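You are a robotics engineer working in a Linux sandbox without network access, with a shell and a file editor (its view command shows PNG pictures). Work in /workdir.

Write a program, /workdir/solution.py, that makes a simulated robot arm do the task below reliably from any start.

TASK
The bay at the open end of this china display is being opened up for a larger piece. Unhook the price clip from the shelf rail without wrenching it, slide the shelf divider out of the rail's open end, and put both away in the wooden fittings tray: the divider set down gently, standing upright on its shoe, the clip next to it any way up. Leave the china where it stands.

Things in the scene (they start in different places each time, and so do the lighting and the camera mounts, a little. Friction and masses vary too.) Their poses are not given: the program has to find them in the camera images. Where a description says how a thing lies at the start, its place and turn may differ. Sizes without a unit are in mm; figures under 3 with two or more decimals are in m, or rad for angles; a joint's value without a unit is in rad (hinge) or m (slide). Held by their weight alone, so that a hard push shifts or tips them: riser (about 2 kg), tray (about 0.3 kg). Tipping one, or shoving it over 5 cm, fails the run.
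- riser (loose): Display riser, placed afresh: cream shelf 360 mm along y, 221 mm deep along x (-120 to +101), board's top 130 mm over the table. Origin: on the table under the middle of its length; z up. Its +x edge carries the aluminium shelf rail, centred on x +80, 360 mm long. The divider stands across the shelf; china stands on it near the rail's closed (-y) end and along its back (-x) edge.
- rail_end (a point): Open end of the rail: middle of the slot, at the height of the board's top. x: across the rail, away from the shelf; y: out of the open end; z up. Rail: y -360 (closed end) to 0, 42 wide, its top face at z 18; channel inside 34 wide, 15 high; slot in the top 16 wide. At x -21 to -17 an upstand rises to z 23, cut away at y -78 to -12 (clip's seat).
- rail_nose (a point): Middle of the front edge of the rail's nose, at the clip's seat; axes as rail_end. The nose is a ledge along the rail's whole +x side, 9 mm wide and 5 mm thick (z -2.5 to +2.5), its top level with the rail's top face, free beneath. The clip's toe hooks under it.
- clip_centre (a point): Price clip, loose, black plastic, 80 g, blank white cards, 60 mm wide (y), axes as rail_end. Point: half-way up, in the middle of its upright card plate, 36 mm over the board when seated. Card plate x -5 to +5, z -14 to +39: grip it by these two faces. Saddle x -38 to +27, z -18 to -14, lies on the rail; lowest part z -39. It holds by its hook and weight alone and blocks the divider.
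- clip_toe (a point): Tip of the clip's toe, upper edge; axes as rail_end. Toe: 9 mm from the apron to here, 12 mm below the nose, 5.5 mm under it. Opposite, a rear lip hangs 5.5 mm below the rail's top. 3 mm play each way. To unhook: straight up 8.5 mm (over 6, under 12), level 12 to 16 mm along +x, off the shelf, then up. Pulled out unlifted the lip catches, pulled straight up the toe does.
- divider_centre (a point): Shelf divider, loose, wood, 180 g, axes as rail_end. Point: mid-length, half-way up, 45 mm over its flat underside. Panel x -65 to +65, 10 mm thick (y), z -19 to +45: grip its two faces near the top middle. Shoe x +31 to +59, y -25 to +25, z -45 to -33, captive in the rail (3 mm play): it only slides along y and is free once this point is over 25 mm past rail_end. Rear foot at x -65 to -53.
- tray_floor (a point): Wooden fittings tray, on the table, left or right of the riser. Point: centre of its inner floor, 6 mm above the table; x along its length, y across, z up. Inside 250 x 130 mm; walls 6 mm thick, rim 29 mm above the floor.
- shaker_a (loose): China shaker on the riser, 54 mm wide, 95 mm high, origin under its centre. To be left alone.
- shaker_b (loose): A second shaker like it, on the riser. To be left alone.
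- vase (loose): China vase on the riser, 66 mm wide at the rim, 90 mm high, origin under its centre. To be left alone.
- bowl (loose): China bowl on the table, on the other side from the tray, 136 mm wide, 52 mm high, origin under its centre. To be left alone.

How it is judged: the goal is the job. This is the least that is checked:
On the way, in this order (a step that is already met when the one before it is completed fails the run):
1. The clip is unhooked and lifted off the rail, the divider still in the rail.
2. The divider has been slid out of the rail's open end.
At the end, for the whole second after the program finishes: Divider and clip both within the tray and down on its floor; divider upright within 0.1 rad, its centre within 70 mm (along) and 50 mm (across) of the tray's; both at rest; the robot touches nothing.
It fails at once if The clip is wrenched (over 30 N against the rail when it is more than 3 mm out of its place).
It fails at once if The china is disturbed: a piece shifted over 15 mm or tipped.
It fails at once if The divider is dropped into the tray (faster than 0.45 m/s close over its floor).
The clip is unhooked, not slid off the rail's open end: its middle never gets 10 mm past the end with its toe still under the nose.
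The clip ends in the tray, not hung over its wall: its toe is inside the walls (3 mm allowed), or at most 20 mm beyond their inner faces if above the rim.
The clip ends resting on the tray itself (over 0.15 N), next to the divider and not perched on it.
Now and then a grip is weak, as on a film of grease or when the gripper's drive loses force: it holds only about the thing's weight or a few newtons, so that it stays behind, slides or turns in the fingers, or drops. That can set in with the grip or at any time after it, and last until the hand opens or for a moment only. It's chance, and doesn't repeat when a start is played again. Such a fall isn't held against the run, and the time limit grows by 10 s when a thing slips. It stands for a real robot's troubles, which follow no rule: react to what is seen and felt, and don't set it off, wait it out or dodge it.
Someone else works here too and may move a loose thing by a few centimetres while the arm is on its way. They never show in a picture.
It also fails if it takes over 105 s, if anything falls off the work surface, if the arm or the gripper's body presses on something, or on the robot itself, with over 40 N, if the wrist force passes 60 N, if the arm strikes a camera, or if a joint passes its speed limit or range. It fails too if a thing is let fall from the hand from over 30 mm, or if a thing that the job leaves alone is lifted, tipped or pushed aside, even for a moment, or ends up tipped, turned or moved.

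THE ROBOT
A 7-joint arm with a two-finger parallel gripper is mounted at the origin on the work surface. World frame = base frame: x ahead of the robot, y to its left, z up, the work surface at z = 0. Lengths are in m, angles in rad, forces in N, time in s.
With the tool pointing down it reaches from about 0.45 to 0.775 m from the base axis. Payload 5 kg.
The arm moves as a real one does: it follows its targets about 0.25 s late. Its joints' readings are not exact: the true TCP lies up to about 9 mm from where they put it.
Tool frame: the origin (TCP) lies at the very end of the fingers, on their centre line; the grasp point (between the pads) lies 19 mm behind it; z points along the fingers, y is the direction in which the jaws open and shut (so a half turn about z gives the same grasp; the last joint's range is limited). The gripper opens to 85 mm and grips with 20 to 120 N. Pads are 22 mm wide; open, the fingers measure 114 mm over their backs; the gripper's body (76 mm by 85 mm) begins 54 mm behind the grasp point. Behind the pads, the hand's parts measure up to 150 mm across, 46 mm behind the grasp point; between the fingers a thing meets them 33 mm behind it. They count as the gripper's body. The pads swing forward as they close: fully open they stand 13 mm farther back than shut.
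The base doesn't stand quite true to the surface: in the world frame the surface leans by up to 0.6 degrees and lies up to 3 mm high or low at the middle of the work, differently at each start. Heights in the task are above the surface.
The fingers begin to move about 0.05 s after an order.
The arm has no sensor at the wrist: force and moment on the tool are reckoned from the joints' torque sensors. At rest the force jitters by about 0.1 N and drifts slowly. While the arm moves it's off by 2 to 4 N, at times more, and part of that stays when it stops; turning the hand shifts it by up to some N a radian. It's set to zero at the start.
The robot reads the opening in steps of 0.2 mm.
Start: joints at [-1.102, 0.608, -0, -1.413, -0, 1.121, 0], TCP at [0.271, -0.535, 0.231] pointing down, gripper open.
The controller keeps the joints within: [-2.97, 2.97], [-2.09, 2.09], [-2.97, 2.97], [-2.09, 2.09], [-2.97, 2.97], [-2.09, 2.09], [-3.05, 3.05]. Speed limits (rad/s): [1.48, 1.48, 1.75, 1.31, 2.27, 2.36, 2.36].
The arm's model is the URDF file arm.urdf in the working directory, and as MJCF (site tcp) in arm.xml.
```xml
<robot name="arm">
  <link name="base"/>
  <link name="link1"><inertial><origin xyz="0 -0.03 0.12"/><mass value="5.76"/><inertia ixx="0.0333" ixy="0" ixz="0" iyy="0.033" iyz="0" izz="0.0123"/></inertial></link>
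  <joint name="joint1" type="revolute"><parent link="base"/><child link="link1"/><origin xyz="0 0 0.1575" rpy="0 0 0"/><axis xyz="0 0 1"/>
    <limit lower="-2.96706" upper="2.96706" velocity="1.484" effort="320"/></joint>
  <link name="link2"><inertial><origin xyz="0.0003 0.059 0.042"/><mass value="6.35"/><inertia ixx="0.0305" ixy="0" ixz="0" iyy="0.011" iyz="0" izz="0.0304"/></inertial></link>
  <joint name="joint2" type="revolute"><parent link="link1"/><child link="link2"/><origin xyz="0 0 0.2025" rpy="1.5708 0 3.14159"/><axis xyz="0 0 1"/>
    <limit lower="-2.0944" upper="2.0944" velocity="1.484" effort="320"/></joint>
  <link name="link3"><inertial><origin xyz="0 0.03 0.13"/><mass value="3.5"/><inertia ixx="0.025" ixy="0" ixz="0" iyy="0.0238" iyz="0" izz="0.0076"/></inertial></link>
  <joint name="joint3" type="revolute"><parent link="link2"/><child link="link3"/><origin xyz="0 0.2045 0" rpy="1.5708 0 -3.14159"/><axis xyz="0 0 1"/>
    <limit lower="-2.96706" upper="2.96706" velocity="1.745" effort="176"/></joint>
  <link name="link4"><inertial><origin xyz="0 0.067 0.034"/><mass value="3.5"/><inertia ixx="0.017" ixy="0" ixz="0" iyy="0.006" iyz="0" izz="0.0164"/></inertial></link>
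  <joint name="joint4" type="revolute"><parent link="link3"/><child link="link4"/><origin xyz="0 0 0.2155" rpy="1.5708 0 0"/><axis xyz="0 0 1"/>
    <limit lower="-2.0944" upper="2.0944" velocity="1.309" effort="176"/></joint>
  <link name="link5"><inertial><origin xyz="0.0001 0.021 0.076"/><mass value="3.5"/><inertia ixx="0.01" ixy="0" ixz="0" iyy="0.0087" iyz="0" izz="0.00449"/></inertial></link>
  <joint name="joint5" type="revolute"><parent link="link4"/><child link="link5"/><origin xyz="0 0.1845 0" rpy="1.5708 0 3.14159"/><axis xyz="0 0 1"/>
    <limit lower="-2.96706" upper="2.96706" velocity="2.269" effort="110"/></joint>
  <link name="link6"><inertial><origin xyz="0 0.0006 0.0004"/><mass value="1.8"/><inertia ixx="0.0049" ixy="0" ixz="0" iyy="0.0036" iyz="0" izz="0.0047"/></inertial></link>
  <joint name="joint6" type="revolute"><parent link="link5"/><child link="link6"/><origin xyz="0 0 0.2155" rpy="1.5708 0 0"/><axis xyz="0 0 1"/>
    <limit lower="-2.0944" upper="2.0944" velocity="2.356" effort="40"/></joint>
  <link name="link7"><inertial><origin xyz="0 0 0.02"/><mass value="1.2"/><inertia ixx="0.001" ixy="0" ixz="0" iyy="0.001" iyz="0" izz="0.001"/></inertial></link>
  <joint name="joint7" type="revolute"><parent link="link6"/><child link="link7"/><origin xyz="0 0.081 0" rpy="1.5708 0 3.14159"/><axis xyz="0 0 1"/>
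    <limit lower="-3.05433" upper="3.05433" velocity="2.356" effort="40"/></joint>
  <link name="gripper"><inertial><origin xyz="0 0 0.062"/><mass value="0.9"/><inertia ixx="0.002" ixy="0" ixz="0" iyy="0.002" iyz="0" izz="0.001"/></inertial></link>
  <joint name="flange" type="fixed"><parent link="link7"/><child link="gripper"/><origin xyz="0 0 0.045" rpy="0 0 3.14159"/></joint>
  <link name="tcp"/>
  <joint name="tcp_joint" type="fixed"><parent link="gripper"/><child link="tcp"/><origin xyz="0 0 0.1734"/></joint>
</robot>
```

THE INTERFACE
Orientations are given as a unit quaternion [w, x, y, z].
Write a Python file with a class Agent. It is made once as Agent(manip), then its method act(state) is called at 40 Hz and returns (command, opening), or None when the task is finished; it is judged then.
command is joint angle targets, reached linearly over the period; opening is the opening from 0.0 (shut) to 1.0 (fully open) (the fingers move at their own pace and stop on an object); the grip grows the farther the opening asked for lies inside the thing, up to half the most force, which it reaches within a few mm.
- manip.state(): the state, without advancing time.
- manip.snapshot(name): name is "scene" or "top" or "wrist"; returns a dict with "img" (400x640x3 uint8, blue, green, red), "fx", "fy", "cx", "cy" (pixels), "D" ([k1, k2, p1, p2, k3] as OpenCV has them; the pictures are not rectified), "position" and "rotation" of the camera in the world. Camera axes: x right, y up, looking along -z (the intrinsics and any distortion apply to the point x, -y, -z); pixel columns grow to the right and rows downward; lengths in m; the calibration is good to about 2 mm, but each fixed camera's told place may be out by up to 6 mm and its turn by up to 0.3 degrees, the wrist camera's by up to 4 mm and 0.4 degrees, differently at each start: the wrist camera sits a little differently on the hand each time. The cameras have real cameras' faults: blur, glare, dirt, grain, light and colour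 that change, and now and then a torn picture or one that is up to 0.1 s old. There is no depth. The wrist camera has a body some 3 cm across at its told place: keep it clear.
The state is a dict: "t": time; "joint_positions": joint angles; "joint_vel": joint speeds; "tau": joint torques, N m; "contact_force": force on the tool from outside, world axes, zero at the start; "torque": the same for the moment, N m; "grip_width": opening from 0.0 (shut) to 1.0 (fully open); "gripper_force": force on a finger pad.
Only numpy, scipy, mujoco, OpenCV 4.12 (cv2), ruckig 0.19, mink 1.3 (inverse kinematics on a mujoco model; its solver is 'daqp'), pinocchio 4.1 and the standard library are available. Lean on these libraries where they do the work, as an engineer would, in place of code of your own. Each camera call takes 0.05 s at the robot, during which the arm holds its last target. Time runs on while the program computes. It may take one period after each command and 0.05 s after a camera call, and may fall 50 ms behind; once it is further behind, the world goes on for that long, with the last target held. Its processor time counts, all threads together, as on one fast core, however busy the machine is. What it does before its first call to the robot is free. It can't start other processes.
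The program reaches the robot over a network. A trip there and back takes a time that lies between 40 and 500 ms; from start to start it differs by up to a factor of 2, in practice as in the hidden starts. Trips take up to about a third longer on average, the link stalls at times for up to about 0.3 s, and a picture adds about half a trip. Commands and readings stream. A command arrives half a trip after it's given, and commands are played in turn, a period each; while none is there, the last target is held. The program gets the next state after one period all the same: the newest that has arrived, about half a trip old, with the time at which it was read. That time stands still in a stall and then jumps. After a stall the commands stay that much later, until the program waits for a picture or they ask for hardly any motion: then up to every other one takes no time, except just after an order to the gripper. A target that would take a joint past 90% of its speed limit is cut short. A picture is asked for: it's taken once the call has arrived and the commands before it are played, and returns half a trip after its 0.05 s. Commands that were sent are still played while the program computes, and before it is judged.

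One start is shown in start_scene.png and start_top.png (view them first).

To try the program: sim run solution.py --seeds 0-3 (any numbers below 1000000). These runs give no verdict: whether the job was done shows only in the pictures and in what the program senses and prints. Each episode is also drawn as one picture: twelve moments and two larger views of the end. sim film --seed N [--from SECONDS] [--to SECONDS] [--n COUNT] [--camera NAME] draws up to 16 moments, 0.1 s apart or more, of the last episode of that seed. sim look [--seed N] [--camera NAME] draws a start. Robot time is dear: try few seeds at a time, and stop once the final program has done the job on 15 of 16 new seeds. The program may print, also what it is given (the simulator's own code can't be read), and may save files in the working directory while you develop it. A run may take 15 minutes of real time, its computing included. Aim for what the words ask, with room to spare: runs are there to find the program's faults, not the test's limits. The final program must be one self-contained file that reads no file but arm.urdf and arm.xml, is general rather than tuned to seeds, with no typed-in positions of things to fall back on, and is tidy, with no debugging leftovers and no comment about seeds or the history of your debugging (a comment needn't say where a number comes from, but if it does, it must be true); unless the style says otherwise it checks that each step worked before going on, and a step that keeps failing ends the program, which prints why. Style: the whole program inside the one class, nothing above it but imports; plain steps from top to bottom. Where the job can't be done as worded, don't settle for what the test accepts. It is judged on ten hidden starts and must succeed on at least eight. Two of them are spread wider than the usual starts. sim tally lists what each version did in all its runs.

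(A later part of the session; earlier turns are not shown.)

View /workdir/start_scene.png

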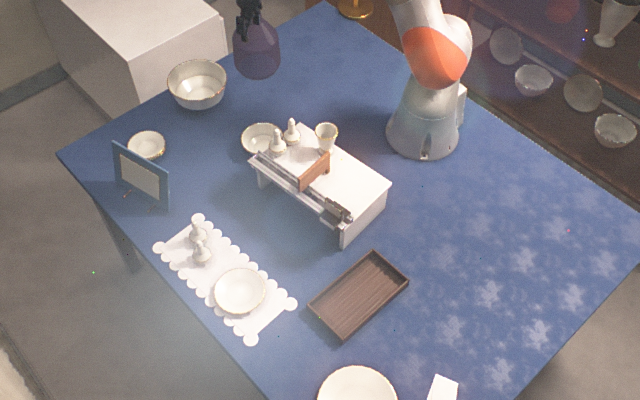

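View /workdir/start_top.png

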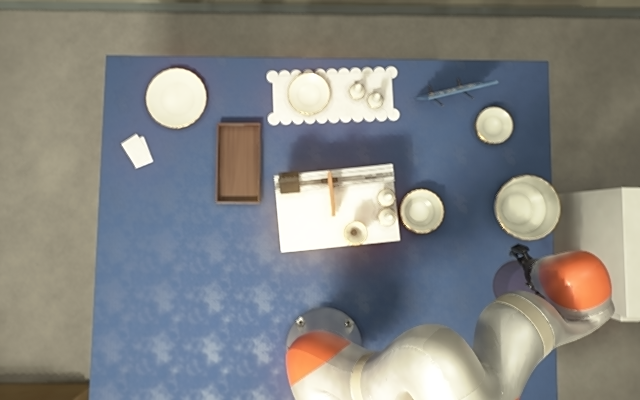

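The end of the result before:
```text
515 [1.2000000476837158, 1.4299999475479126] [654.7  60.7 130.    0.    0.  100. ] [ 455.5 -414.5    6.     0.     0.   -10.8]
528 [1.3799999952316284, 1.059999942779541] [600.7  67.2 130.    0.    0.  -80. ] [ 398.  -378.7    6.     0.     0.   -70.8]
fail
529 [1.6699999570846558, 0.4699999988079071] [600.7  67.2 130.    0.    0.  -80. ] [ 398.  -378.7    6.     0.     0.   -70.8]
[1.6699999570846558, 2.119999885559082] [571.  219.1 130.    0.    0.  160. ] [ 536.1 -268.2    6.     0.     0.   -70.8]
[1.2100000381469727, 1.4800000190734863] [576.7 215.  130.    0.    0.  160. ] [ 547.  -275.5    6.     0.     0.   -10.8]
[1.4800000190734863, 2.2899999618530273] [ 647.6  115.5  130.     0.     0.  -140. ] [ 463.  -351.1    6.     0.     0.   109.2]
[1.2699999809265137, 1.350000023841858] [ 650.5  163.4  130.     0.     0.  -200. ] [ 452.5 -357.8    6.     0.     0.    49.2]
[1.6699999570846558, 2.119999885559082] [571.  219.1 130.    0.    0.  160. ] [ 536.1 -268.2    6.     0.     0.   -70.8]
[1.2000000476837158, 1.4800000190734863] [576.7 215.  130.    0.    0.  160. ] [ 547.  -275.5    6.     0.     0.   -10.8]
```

```bash
cd /workdir; cat solution.py; ls dev pics | head -100
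```

```bash
cd /workdir; sim tally; sim --help
```

```text
import itertools

import cv2
import mink
import mujoco
import numpy as np
from ruckig import InputParameter, Ruckig, Trajectory
from scipy.optimize import least_squares
from scipy.spatial.transform import Rotation


class Agent:
    """Puts the price clip and the shelf divider away in the fittings tray.

    The steps are generators that yield one command a period. Poses of things are 4x4 matrices;
    the hand always points down, so its target is (x, y, z, yaw). Lengths are in m.
    """

    PERIOD = 0.025
    TRIES = 4
    JOINT_SPEEDS = np.array([1.48, 1.48, 1.75, 1.31, 2.27, 2.36, 2.36])
    JAW_SPAN = 0.085
    UP = np.array([0.0, 0.0, 1.0, 0.0])

    # Shapes as boxes (x from, x to, y from, y to, z from, z to). The riser's origin is rail_end.
    RISER = np.array([[-200, 21, -360, 0, -12, 0], [-21, 21, -360, 0, 0, 18], [21, 30, -360, 0, 13, 18]]) / 1000
    CLIP = np.array([[-5, 5, -30, 30, -14, 39], [-38, 27, -30, 30, -18, -14], [23, 27, -30, 30, -39, -18],
                     [14, 23, -30, 30, -39, -35], [-38, -34.5, -30, 30, -23.5, -18]]) / 1000
    PANEL = np.array([[-64.5, 64.5, -4.7, 4.7, -19, 43]]) / 1000    # a little small, for its rounded edges
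    DIVIDER = np.vstack([PANEL, np.array([[31, 59, -25, 25, -45, -33], [-65, -53, -5, 5, -45, -19]]) / 1000])
    TRAY = np.array([[-131, 131, -71, 71, -6, 29]]) / 1000
    TRAY_WALLS = np.array([[-131, -125, -71, 71, -6, 29], [125, 131, -71, 71, -6, 29],
                           [-131, 131, -71, -65, -6, 29], [-131, 131, 65, 71, -6, 29]]) / 1000
    OPEN_PADS = np.array([[-10.5, 10.5, 42.5, 43.5, -50, -13], [-10.5, 10.5, -43.5, -42.5, -50, -13]]) / 1000

    # Where the hand may not go: the riser and the strips where china stands, without and with the divider's stretch.
    DISPLAY = np.array([[-200, 30, -360, 0, -140, 23], [-200, -130, -360, -135, 0, 90], [-200, 0, -360, -290, 0, 95]]) / 1000
    FULL_DISPLAY = np.vstack([DISPLAY, np.array([-130, 20, -290, -130, 0, 90]) / 1000])

    CLIP_SEAT = np.array([0.0105, -0.045, 0.036])  # clip_centre from rail_end
    DIVIDER_X, DIVIDER_Z = -0.045, 0.045           # divider_centre from rail_end
    BOARD_HEIGHT = 0.130
    # Rotation vectors of the ways the clip can lie: on toe and lip, on its back, on its front, on either side.
    CLIP_RESTS = ((0, -0.29, 0), (0, -2.128, 0), (0, 1.964, 0), (np.pi / 2, 0, 0), (-np.pi / 2, 0, 0))

    def __init__(self, manip):
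        cv2.setNumThreads(1)
        self.manip = manip
        model = mujoco.MjModel.from_xml_path("arm.xml")
        self.arm = mink.Configuration(model)
        self.read_arm = mink.Configuration(model)
        self.tcp_task = mink.FrameTask("tcp", "site", position_cost=1.0, orientation_cost=0.5)
        self.elbow_task = mink.PostureTask(model, cost=[0, 0, 0.02, 0, 0, 0, 0])
        self.elbow_task.set_target(np.zeros(model.nq))
        self.opening = 1.0
        self.still = 0.0                # how long the target has stood still
        self.held = None                # the held thing's pose in the tool frame
        self.last_in_hand = None        # its pose in the world when it was last felt there
        self.light_grip = None          # the opening that holds it lightly
        self.camera_fix = np.eye(4)     # corrects the wrist camera's told pose, in the tool frame
        self.steps = self.job()

    def act(self, state):
        self.state = state
        try:
            return next(self.steps, None)
        except RuntimeError as why:
            self.say(f"stopped, because {why}")
            return None

    def say(self, text):
        print(f"{self.state['t']:5.1f} s: {text}")

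    # ---------------------------------------------------------------- the job

    def job(self):
        self.start_up()
        self.find_riser_and_tray()
        yield from self.move(self.target + 0.12 * self.UP, self.over_clip_seat())
        yield from self.calibrate_wrist_camera()

        yield from self.unhook_clip()
        free_end = yield from self.put_clip_away()

        y = yield from self.find_divider_in_rail()
        if y is None:
            divider = yield from self.find_divider_on_shelf()
            self.say("the divider stands loose on the shelf, so it cannot be slid out of the rail; taking it from there")
            yield from self.pick_up_divider(divider)
        else:
            yield from self.slide_divider_out(y)
        yield from self.put_divider_away(free_end)
        self.say("done")

    def start_up(self):
        self.arm.update(np.array(self.state["joint_positions"]))
        hand = self.read_hand()
        self.target = np.r_[hand[:3, 3], self.yaw(hand)]
        self.mount = np.linalg.inv(hand) @ self.camera_pose(self.manip.snapshot("wrist"))

    def find_riser_and_tray(self):
        """Rough places from a fixed camera: a bright rectangle and a brown one. The scene camera is the second choice."""
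        risers, trays = [], []
        for camera in ("top", "scene"):
            view = self.manip.snapshot(camera)
            view["from_world"] = np.linalg.inv(self.camera_pose(view))
            blue, green, red = cv2.split(cv2.GaussianBlur(view["img"], (0, 0), 0.8).astype(np.float32))
            cloth, white = np.percentile(red, [25, 97])
            bright = np.clip((red - cloth) / (white - cloth), 0, 1)
            brown = np.clip(10 * (red - blue) / (red + green + blue + 30) + 0.3, 0, 1) * (green < 0.75 * white)
            risers.append(self.find_rectangle(view, bright, self.BOARD_HEIGHT, (0.225, 0.360), 0.8))
            trays.append(self.find_rectangle(view, brown, 0.035, (0.262, 0.142), np.pi / 2))
            (riser, riser_score), (tray, tray_score) = self.best(risers), self.best(trays)
            if riser_score > 1.2 and tray_score > 1.5:
                break
        if min(riser_score, tray_score) < 0.7:
            raise RuntimeError("the fixed cameras do not show both the riser and the tray")
        self.rail = riser @ self.frame(0.075, 0.180)
        self.tray = tray @ self.frame(z=-0.029)

    def calibrate_wrist_camera(self):
        """Find how the camera sits on the hand from where it sees the open fingers' black pads."""
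        offsets = []
        grid = np.arange(-0.005, 0.0051, 0.0005)
        for _ in range(2 * self.TRIES):
            view = yield from self.picture()
            view["shown"][:335] = 1     # the links hide the pads only below this row
            view["shown"][335:] = 0
            guesses = [self.search(view, self.OPEN_PADS, "black", view["hand"] @ self.frame(z=z), 0.0007, x=grid, y=grid)[0]
                       for z in grid[2::4]]
            pads, match = self.best_fit(view, self.OPEN_PADS, "black", guesses, (0.001, 0.001, 0.001, 0, 0, 0), 3)
            if match > 0.45:
                offsets.append((np.linalg.inv(pads) @ view["hand"])[:3, 3])
            if len(offsets) == 3:
                self.camera_fix = self.frame(*np.median(offsets, axis=0))
                return
        raise RuntimeError("the wrist camera does not show the fingers' pads")

    def unhook_clip(self):
        """Grip the clip by its card plate and take it up, out and up, checking that it comes along."""
        self.opening = 1.0
        yield from self.locate_riser(self.over_clip_seat)
        clip = self.rail @ self.frame(*self.CLIP_SEAT)
        outward = np.r_[self.rail[:2, 0], 0, 0]
        for _ in range(self.TRIES + 1):
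            clip = yield from self.straddle(self.CLIP, clip, (0, 0, -0.003, -np.pi / 2), 0.024)
            grasp = self.target.copy()
            if not (yield from self.grip(clip, 0.010)):
                self.say("no firm grip on the clip")
            elif not (yield from self.lift(self.CLIP, 0.009, 0.002)):
                self.say("the clip did not come up with the hand")
            elif not (yield from self.push(0.013 * outward, 0.012, 7)):
                self.say("the clip's lip caught on the rail")
            elif not (yield from self.lift(self.CLIP, 0.020, 0.004)):
                self.say("the grip on the clip gave way above the rail")
                above_seat = (self.tool(self.target) @ self.held)[2, 3] - clip[2, 3]
                yield from self.push(-max(above_seat - 0.008, 0) * self.UP, 0.012, 8)
            else:
                self.say("clip unhooked")
                return
            # Back to its seat, to be gripped afresh.
            yield from self.push((grasp - self.target) * [1, 1, 0, 0], 0.012, 7)
            yield from self.let_go(1.0)
        raise RuntimeError("the clip will not come off the rail")

    def lift(self, shape, height, tolerance):
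        """Raise the held thing. True if the grip stays firm and the thing is seen to come up with it."""
        before = yield from self.see_held(shape, self.held)
        if before is None:
            return False
        raised = yield from self.push(height * self.UP, 0.02, 14)
        for _ in range(2):
            after = yield from self.see_held(shape, before)
            if after is None:
                return False
            if self.slid(before, after) < tolerance:
                return raised and self.grip_is_firm()
        self.held = after @ np.linalg.inv(before) @ self.held
        return False

    def put_clip_away(self):
        """Set the clip down at one end of the tray. Returns the end left free, +1 or -1 along the tray."""
        by_plate = turn, opening = -np.pi / 2, 1.0
        for _ in range(self.TRIES):
            end = -1 if np.hypot(*self.hand_at(self.tray, -0.08, 0, 0, 0)[:2]) > 0.45 else 1
            released, felt = yield from self.set_down_in_tray(self.CLIP, 0.071 * end, turn, opening)
            clip = yield from self.see_clip_where_left(released)
            if clip is None and felt:
                self.say("the clip was felt to stand on the tray's floor, but the camera cannot confirm it")
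                return -end
            if clip is None:
                clip = yield from self.find_fallen_clip(released[:2, 3])
            x, y, _ = self.corners(self.CLIP, np.linalg.inv(self.tray) @ clip).T
            if abs(x).max() < 0.129 and abs(y).max() < 0.069 and (x.max() < -0.024 or x.min() > 0.024):
                self.say("clip in the tray")
                return -np.sign(x.mean())
            self.say("the clip is not in its place")
            off_seat = np.linalg.norm((np.linalg.inv(self.rail) @ clip)[:3, 3] - self.CLIP_SEAT)
            if off_seat < 0.007 and abs(clip[2, 0]) < 0.06:
                yield from self.unhook_clip()
                turn, opening = by_plate
            else:
                turn, opening = yield from self.pick_up_clip(clip)
                if off_seat < 0.025:    # perched on the rail, its toe may still be under the nose
                    yield from self.push(0.002 * self.UP, 0.02, 14)
                    yield from self.push(0.012 * np.r_[self.rail[:2, 0], 0, 0], 0.012, 7)
        raise RuntimeError("the clip will not stay in its end of the tray")

    def pick_up_clip(self, clip):
        """Pick the clip up as it lies. Returns the turn and the opening with which to set it down."""
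        on_side = abs(clip[2, 1]) > 0.5
        jaws, thickness, opening, centre = (0, 0.010, 0.5, 0.015) if on_side else (1, 0.060, 0.95, 0.0)
        heights = self.corners(self.CLIP, clip)[:, 2]
        low = max(heights.min() + 0.004, heights.max() - 0.046)
        yaw = np.arctan(-clip[0, jaws] / (clip[1, jaws] + 1e-9))
        for height, turn in itertools.product((low, low + 0.012, heights.max() - 0.022), (0, -np.pi, np.pi)):
            grasp = np.r_[(clip @ [0, 0, centre, 1])[:2], height, yaw + turn]
            if self.has_room(grasp, opening, self.FULL_DISPLAY):
                yield from self.take(clip, grasp, opening, thickness)
                return (-np.pi / 2 if on_side else 0), opening
        raise RuntimeError("the clip lies where the hand has no room to take it")

    def slide_divider_out(self, y):
        """Slide the divider from y to the rail's end, see that the grip carries it, and take it out."""
        along = np.r_[self.rail[:2, 1], 0, 0]
        for _ in range(self.TRIES + 1):
            divider = self.rail @ self.frame(self.DIVIDER_X, y, self.DIVIDER_Z)
            seen = yield from self.straddle(self.PANEL, divider, (0.003, 0, 0.005, 0), 0)
            y = (np.linalg.inv(self.rail) @ seen)[1, 3]
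            stop = max(y, -0.030)
            # The shoe rides just off the channel's floor, rising a little in case the shelf leans.
            slide = (stop - y) * (along + 0.004 * self.UP) + 0.0007 * self.UP
            if not (yield from self.grip(self.rail @ self.frame(self.DIVIDER_X, y, self.DIVIDER_Z), 0.010)):
                self.say("no firm grip on the divider")
            elif not (yield from self.push(slide, 0.07, 12)):
                self.say("the divider jammed in the rail")
            elif not (yield from self.lift(self.PANEL, 0.002, 0.0011)):
                self.say("the divider did not come up with the hand")
            elif not (yield from self.push((0.042 - stop) * along, 0.07, 12)):
                self.say("the divider jammed at the rail's end")
                yield from self.push(-along * ((self.target - self.hand_at(self.rail, 0, stop, 0, 0)) @ along), 0.03, 12)
            else:
                self.say("divider out of the rail")
                return
            y = (np.linalg.inv(self.rail) @ self.tool(self.target))[1, 3]
            yield from self.let_go(0.5)
        raise RuntimeError("the divider will not come out of the rail")

    def find_divider_in_rail(self):
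        """The divider's y from rail_end, or None."""
        self.opening = 0.5
        yield from self.travel(self.over_rail())
        for _ in range(self.TRIES):
            view = yield from self.locate_riser(self.over_rail)
            tried = [self.search(view, self.PANEL, "warm", self.rail @ self.frame(self.DIVIDER_X, y, self.DIVIDER_Z),
                                 0.003, y=np.arange(-0.02, 0.021, 0.002)) for y in np.arange(-0.32, -0.03, 0.04)]
            divider, _ = self.best(tried)
            divider, _ = self.search(view, self.PANEL, "any", divider, 0.002, y=np.arange(-0.012, 0.0125, 0.001))
            divider, match = self.fit(view, self.PANEL, "any", divider, (0.002, 0.003, 0.001, 0, 0, 0.02), 4)
            if match > 0.5:
                return (np.linalg.inv(self.rail) @ divider)[1, 3]
        return None

    def find_divider_on_shelf(self):
        """The pose of a divider that stands on the board, turned any way."""
        middle = self.rail @ self.frame(-0.1, -0.16, self.DIVIDER_Z)
        top_face = np.c_[self.PANEL[:, :4], self.PANEL[:, 5] - 0.001, self.PANEL[:, 5]]
        near = np.arange(-0.012, 0.0125, 0.002)
        for side in (0.0, 0.04):
            yield from self.travel(self.hand_at(middle, -0.03, side, 0.15, 0))
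            view = yield from self.picture()
            rough, _ = self.best(self.search(view, top_face, "warm", middle @ self.frame(rz=yaw), 0.003, middle,
< truncated lines 273-653 >
...(x), 160, colour == "any")
            shown = self.sample(view["shown"], project(x, points)[None])[0] > 0.5
            if shown.sum() < 15:
                return pose, 0.0
            points, normals = points[shown], normals[shown]
            eye = np.linalg.inv(view["from_world"] @ moved(x))[:3, 3]
            at = project(x, points)
            along = project(x, points + 1e-3 * np.cross(normals, points - eye)) - at
            along /= np.linalg.norm(along, axis=1, keepdims=True)
            across = along[:, ::-1] * [1, -1]
            across *= np.sign(((project(x, points + 1e-4 * normals) - at) * across).sum(1, keepdims=True))
            steps = np.arange(-span - 1, span + 1.1, 0.25)
            profile = np.mean([self.sample(likeness, (at + k * along)[:, None] + steps[:, None] * across[:, None])
                               for k in (-2, 0, 2)], 0)
            drop, steps = self.contrast(profile[:, :-8], profile[:, 8:]), steps[4:-4]
            best = (drop * np.exp(-0.25 * (steps / span) ** 2)).argmax(1)
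            edges = at + steps[best, None] * across
            weight = np.clip(drop[np.arange(len(best)), best] / 0.08, 0, 1) * (abs(steps[best]) < span)
            x = least_squares(residuals, x, method="lm", xtol=1e-3, max_nfev=40).x
        return moved(x), np.mean((abs(miss(x)) < 1.5) & (weight > 0.5))

    def outline(self, view, shape, pose, count, creases):
        """Points on the shape's silhouette, or on all its visible edges, and the directions across them."""
        eye = np.linalg.inv(view["from_world"] @ pose)[:3, 3]
        spacing = 1.5 * (shape[:, 1::2].max(0) - shape[:, 0::2].min(0)).sum() / count
        points, normals = [], []
        for box in shape.reshape(-1, 3, 2):
            facing, middle = np.c_[eye < box[:, 0], eye > box[:, 1]].astype(int), box.mean(1)
            for k, i, j in itertools.product(range(3), (0, 1), (0, 1)):
                a, b = (k + 1) % 3, (k + 2) % 3
                if not 1 <= facing[a, i] + facing[b, j] <= 1 + creases:
                    continue
                normal = np.zeros(3)
                normal[a], normal[b] = box[b, j] - eye[b], eye[a] - box[a, i]
                aside = np.hypot(normal[a], normal[b])
                n = round((box[k, 1] - box[k, 0]) * aside / np.hypot(aside, middle[k] - eye[k]) / spacing)
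                if n:
                    edge = np.empty((n, 3))
                    edge[:, k] = box[k, 0] + (np.arange(n) + 0.5) / n * (box[k, 1] - box[k, 0])
                    edge[:, a], edge[:, b] = box[a, i], box[b, j]
                    points.append(edge)
                    normals += [normal / np.copysign(aside, normal @ (edge[0] - middle))] * n
        points, normals = np.vstack(points), np.array(normals)
        rays = points + (0 if creases else 0.0015) * normals - eye + 1e-12
        low, high = (shape[:, None, 0::2] - eye) / rays, (shape[:, None, 1::2] - eye) / rays
        enters, leaves = np.minimum(low, high).max(2), np.maximum(low, high).min(2)
        free = ((enters > leaves) | (creases & (enters > 0.998))).all(0)
        return points[free], normals[free]

    @staticmethod
    def likeness(view, colour):
        """An image that is higher on things of this colour than around them; for "any", brightness and hue."""
        if "colours" not in view:
            blue, green, red = cv2.split(np.log(cv2.GaussianBlur(view["img"].astype(np.float32), (0, 0), 1.0) + 15))
            view["colours"] = {"light": red, "black": -np.maximum(red, blue), "warm": red - blue,
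                               "any": cv2.merge([green, 1.5 * (red - blue)])}
        return view["colours"][colour]

    @staticmethod
    def contrast(inner, outer):
        step = inner - outer
        return step if step.ndim == 2 else np.hypot(step[..., 0], step[..., 1])

    @staticmethod
    def sample(image, at):
        return cv2.remap(image, at.astype(np.float32), None, cv2.INTER_LINEAR, borderMode=cv2.BORDER_REPLICATE)

    @staticmethod
    def pixels(view, points):
        """Pixels of points given in OpenCV's camera axes. The lenses' distortion is radial."""
        depth = np.maximum(points[..., 2], 0.01)
        x, y = points[..., 0] / depth, points[..., 1] / depth
        r2 = np.minimum(x * x + y * y, 2)
        bend = 1 + r2 * (view["D"][0] + r2 * view["D"][1])
        return np.stack([x * bend * view["fx"] + view["cx"], y * bend * view["fy"] + view["cy"]], axis=-1)

    @staticmethod
    def camera_pose(view):
        pose = np.eye(4)
        pose[:3, :3] = Rotation.from_quat(view["rotation"], scalar_first=True).as_matrix() * [1, -1, -1]
        pose[:3, 3] = view["position"]
        return pose

    # ---------------------------------------------------------------- the hand

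    def grip(self, pose, thickness):
        """Shut the jaws on the thing at pose. True if they stop firmly at about its thickness."""
        yield from self.hold(max(0.35 - self.still, 0))
        self.opening = 0.0
        self.held = np.linalg.inv(self.tool(self.target)) @ pose
        self.last_in_hand = pose
        deadline = self.state["t"] + 1.6
        while not self.grip_is_firm() and self.state["t"] < deadline:
            yield self.command()
        yield from self.hold(0.2)
        width = self.JAW_SPAN * self.state["grip_width"]
        # The pads give a little under the full grip; taking most of that back makes a light one.
        self.light_grip = (width + np.clip(0.75 * (thickness - width), 0.0003, 0.001)) / self.JAW_SPAN
        return self.grip_is_firm() and abs(width - thickness) < 0.004

    def take(self, pose, grasp, opening, thickness):
        """Go down to a thing that stands free and grip it."""
        self.opening = opening
        yield from self.travel(grasp + 0.075 * self.UP)
        if not (yield from self.push(grasp - self.target, 0.04, 10)):
            raise RuntimeError("the hand met something on its way down")
        for _ in range(self.TRIES):
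            yield from self.grip(pose, thickness)
            if self.grip_is_firm() and not self.hand_is_empty():
                return
            yield from self.let_go(opening)
        raise RuntimeError("the fingers get no grip on it")

    def let_go(self, opening):
        for self.opening in np.linspace(self.state["grip_width"], opening, 20):
            yield self.command()
        self.held = None
        yield from self.hold(0.25)

    def grip_is_firm(self):
        return self.state["gripper_force"] > 30

    def hand_is_empty(self):
        """True once the jaws have shut on nothing; until then, notes where the held thing is."""
        if self.JAW_SPAN * self.state["grip_width"] < 0.005:
            return True
        self.last_in_hand = self.read_hand() @ self.held
        return False

    @staticmethod
    def fingers(opening):
        """The fingers and their links as boxes in the tool frame."""
        half, tip = 42.5 * opening, -13 * opening ** 2
        one = np.array([[-11, 11, half, half + 10, -55, tip], [-13, 13, half - 6, half + 20, -85, tip - 42],
                        [-17, 17, half, 78, -105, tip - 64], [-8, 8, 0, 45, -105, -72]]) / 1000
        return np.vstack([one, one[:, [0, 1, 3, 2, 4, 5]] * [1, 1, -1, -1, 1, 1]])

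    def has_room(self, grasp, opening, display):
        """True if the hand can be at grasp, clear of the display and the tray's walls."""
        body = np.array([[-42, 42, -45, 45, -170, -73], [45, 83, -38, 0, -160, -122]]) / 1000
        boxes = np.vstack([self.fingers(opening), body]).reshape(-1, 3, 2)
        points = np.array([p for box in boxes for p in itertools.product(*np.linspace(*box.T, 5).T)])
        points = self.apply(self.tool(grasp), points)
        return (self.wrist_can_turn(grasp) and np.allclose(self.within_reach(grasp), grasp)
                and not self.inside(display, self.rail, points, 0.004)
                and not self.inside(self.TRAY_WALLS, self.tray, points, 0.003))

    # ---------------------------------------------------------------- the arm

    def travel(self, goal):
        """Go up, across and down to goal, clear of the china. False if a held thing is lost on the way."""
        start, stop = ((np.linalg.inv(self.rail) @ np.r_[end[:3], 1])[1] for end in (self.target, goal))
        height = max(self.target[2], goal[2])
        if np.linalg.norm((goal - self.target)[:2]) > 0.06:
            height = max(height, self.rail[2, 3] + (0.11 if min(start, stop) > -0.07 else 0.175))
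        way = [np.r_[end[:2], height, end[3]] for end in (self.target, goal)] + [goal]
        if self.held is not None and start > -0.2 and stop < -0.36:
            # A held thing passes along the rail's front edge rather than over the china.
            way[1:1] = [np.r_[self.hand_at(self.rail, 0.035, y, 0, 0)[:2], height, yaw]
                        for y, yaw in ((-0.12, self.target[3]), (-0.38, goal[3]))]
        lost = None if self.held is None else self.hand_is_empty
        return (yield from self.move(*map(self.within_reach, way), until=lost))

    def push(self, step, speed, limit):
        """Move by step. If something resists with more than limit newtons, stop there and return False."""
        yield from self.hold(max(0.4 - self.still, 0))
        if np.linalg.norm(step[:3]) < 1e-4:
            return True
        direction = step[:3] / np.linalg.norm(step[:3])
        force = np.array(self.state["contact_force"])

        def resisted():
            change = self.state["contact_force"] - force
            return -change @ direction > limit or np.linalg.norm(change) > limit + 12

        if (yield from self.move(self.target + step, speed=speed, until=resisted)):
            return True
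        self.target[:3] = self.read_hand()[:3, 3] - 0.0003 * direction
        yield from self.hold(0.5)
        return False

    def move(self, *goals, speed=0.4, until=None):
        """Go through the goals in straight lines, rounding the corners. False if until() stops it."""
        start, legs, begin = self.target.copy(), [], 0.0
        for step in np.diff([start, *goals], axis=0):
            length = max(np.linalg.norm(step[:3]), abs(step[3]) * speed / 1.4, 1e-6)
            wish, profile = InputParameter(1), Trajectory(1)
            wish.target_position = [1.0]
            wish.max_velocity, wish.max_acceleration, wish.max_jerk = [speed / length], [1.0 / length], [6.0 / length]
            Ruckig(1).calculate(wish, profile)
            legs.append((begin, profile, step))
            begin += max(profile.duration - 0.3, profile.duration / 2)
        # The arm and its readings lag, so a watched move is watched a little past its end.
        end = max(begin + profile.duration for begin, profile, _ in legs) + (0.4 if until else 0)
        t, pace = 0.0, 1.0
        while t < end:
            t += pace * self.PERIOD
            before, joints = self.target, self.arm.q.copy()
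            self.target = start + sum(step * profile.at_time(np.clip(t - begin, 0, profile.duration))[0][0]
                                      for begin, profile, step in legs)
            if np.linalg.norm(self.target - before) > 1e-6:
                self.still = 0.0
            yield self.command()
            load = np.max(abs(self.arm.q - joints) / (0.75 * self.JOINT_SPEEDS * self.PERIOD))
            pace = min(1.0, pace / max(load, 0.9))
            if until and until():
                return False
        return True

    def hold(self, seconds):
        for _ in range(round(seconds / self.PERIOD)):
            yield self.command()

    def command(self):
        self.still += self.PERIOD
        self.tcp_task.set_target(mink.SE3.from_matrix(self.tool(self.target)))
        for _ in range(2):
            change = mink.solve_ik(self.arm, [self.tcp_task, self.elbow_task], 1.0, "daqp", damping=1e-6)
            self.arm.integrate_inplace(change, 1.0)
        return self.arm.q.copy(), float(self.opening)

    def read_hand(self):
        self.read_arm.update(np.array(self.state["joint_positions"]))
        return self.read_arm.get_transform_frame_to_world("tcp", "site").as_matrix()

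    @staticmethod
    def wrist_can_turn(goal):
        return abs(np.arctan2(goal[1], goal[0]) - goal[3]) < 2.8

    @staticmethod
    def within_reach(goal):
        """The goal, drawn in or out so that the wrist stays 0.425 to 0.8 m from the shoulder."""
        rise = goal[2] + 0.299 - 0.360      # TCP to wrist, base to shoulder
        radius = np.hypot(*goal[:2])
        allowed = np.clip(radius, np.sqrt(max(0.425 ** 2 - rise ** 2, 0.1)), np.sqrt(0.8 ** 2 - rise ** 2))
        return np.r_[goal[:2] * allowed / radius, goal[2:]]

    # ---------------------------------------------------------------- geometry

    def hand_at(self, pose, x, y, z, turn):
        """The hand target at a point of a thing's frame, turned by turn from the thing's x axis."""
        return np.r_[(pose @ [x, y, z, 1])[:3], self.yaw(pose) + turn]

    def tool(self, target):
        return self.frame(*target[:3], rz=target[3]) @ np.diag([1.0, -1, -1, 1])

    def corners(self, shape, pose):
        return self.apply(pose, np.array([c for box in shape for c in itertools.product(*box.reshape(3, 2))]))

    def inside(self, shape, pose, points, margin):
        local = self.apply(np.linalg.inv(pose), points)[:, None]
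        return ((local > shape[:, 0::2] - margin) & (local < shape[:, 1::2] + margin)).all(2).any()

    @staticmethod
    def frame(x=0.0, y=0.0, z=0.0, rx=0.0, ry=0.0, rz=0.0):
        pose = np.eye(4)
        pose[:3, :3] = cv2.Rodrigues(np.array([rx, ry, rz], float))[0]
        pose[:3, 3] = x, y, z
        return pose

    @staticmethod
    def apply(pose, points):
        return points @ np.swapaxes(pose[..., :3, :3], -1, -2) + pose[..., None, :3, 3]

    @staticmethod
    def yaw(pose):
        return np.arctan2(pose[1, 0], pose[0, 0])
dev:
base.py
drop.py
ed.py
force.py
gr.py
inj.py
p0.py
p1.py
p1_body.py
probe.py
run.py
run2.py
shim.py
show.py
t1.py
t2.py
t3.py
t4.py
t5.py
t6.py
vis.py

pics:
film_10_8.png
film_13_3.png
film_13_4.png
film_13_5.png
film_19_10.png
film_19_5.png
film_19_6.png
film_19_7.png
film_19_8.png
film_19_9.png
film_20_6.png
film_22_2.png
film_22_7.png
film_23_11.png
film_29_103.png
film_29_105.png
film_29_112.png
film_29_116.png
film_29_119.png
film_29_121.png
film_2_0.png
film_2_1.png
film_30_103.png
film_4_1.png
film_4_2.png
film_5_0.png
film_8_1.png
film_8_2.png
film_8_3.png
film_9_4.png
look_36.png
look_37.png
look_38.png
look_39.png
look_40.png
look_41.png
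look_42.png
look_43.png
look_44.png
look_45.png
look_46.png
look_47.png
look_48.png
look_49.png
look_50.png
look_51.png
look_52.png
look_53.png
look_54.png
look_55.png
look_56.png
look_57.png
look_58.png
look_59.png
look_60.png
look_61.png
look_62.png
look_63.png
look_64.png
look_65.png
look_66.png
look_67.png
look_68.png
look_69.png
look_70.png
look_71.png
look_72.png
look_73.png
look_74.png
look_75.png
look_76.png
look_77.png
look_78.png
look_79.png
look_80.png
look_81.png
```

```text
versions 1-1: 2 runs
version 2, dev/p1.py: 2 runs, on seeds 1-2; peak wrist force 2 N, highest fall 0 mm, largest shift of a thing to be left alone 0 mm
version 3, dev/run.py: 1 runs, on seeds 0; peak wrist force 36 N, highest fall 1 mm, largest shift of a thing to be left alone 0 mm
version 4, dev/run.py: 3 runs, on seeds 1-3; peak wrist force 44 N, highest fall 0 mm, largest shift of a thing to be left alone 0 mm
version 5, dev/run.py: 1 runs, on seeds 4; peak wrist force 6 N, highest fall 0 mm, largest shift of a thing to be left alone 0 mm
version 6, dev/run.py: 1 runs, on seeds 8; peak wrist force 8 N, highest fall 170 mm, largest shift of a thing to be left alone 0 mm
version 7, dev/run2.py: 3 runs, on seeds 3-5; peak wrist force 30 N, highest fall 0 mm, largest shift of a thing to be left alone 0 mm
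version 8, dev/run.py: 6 runs, on seeds 5-10; peak wrist force 19 N, highest fall 1 mm, largest shift of a thing to be left alone 7 mm
version 9, dev/run.py: 1 runs, on seeds 6; peak wrist force 20 N, highest fall 0 mm, largest shift of a thing to be left alone 0 mm
version 10, dev/run2.py: 2 runs, on seeds 2,7; peak wrist force 17 N, highest fall 232 mm, largest shift of a thing to be left alone 0 mm
version 11, dev/run2.py: 1 runs, on seeds 11; peak wrist force 9 N, highest fall 3 mm, largest shift of a thing to be left alone 1 mm
version 12, solution.py: 6 runs, on seeds 103,105,112,116,119,121; peak wrist force 23 N, highest fall 0 mm, largest shift of a thing to be left alone 0 mm
version 13, dev/run.py: 1 runs, on seeds 103; peak wrist force 19 N, highest fall 0 mm, largest shift of a thing to be left alone 0 mm
The program as it stands hasn't run.
usage: sim [-h] {run,look,film,tally} ...

positional arguments:
  {run,look,film,tally}

options:
  -h, --help            show this help message and exit
```

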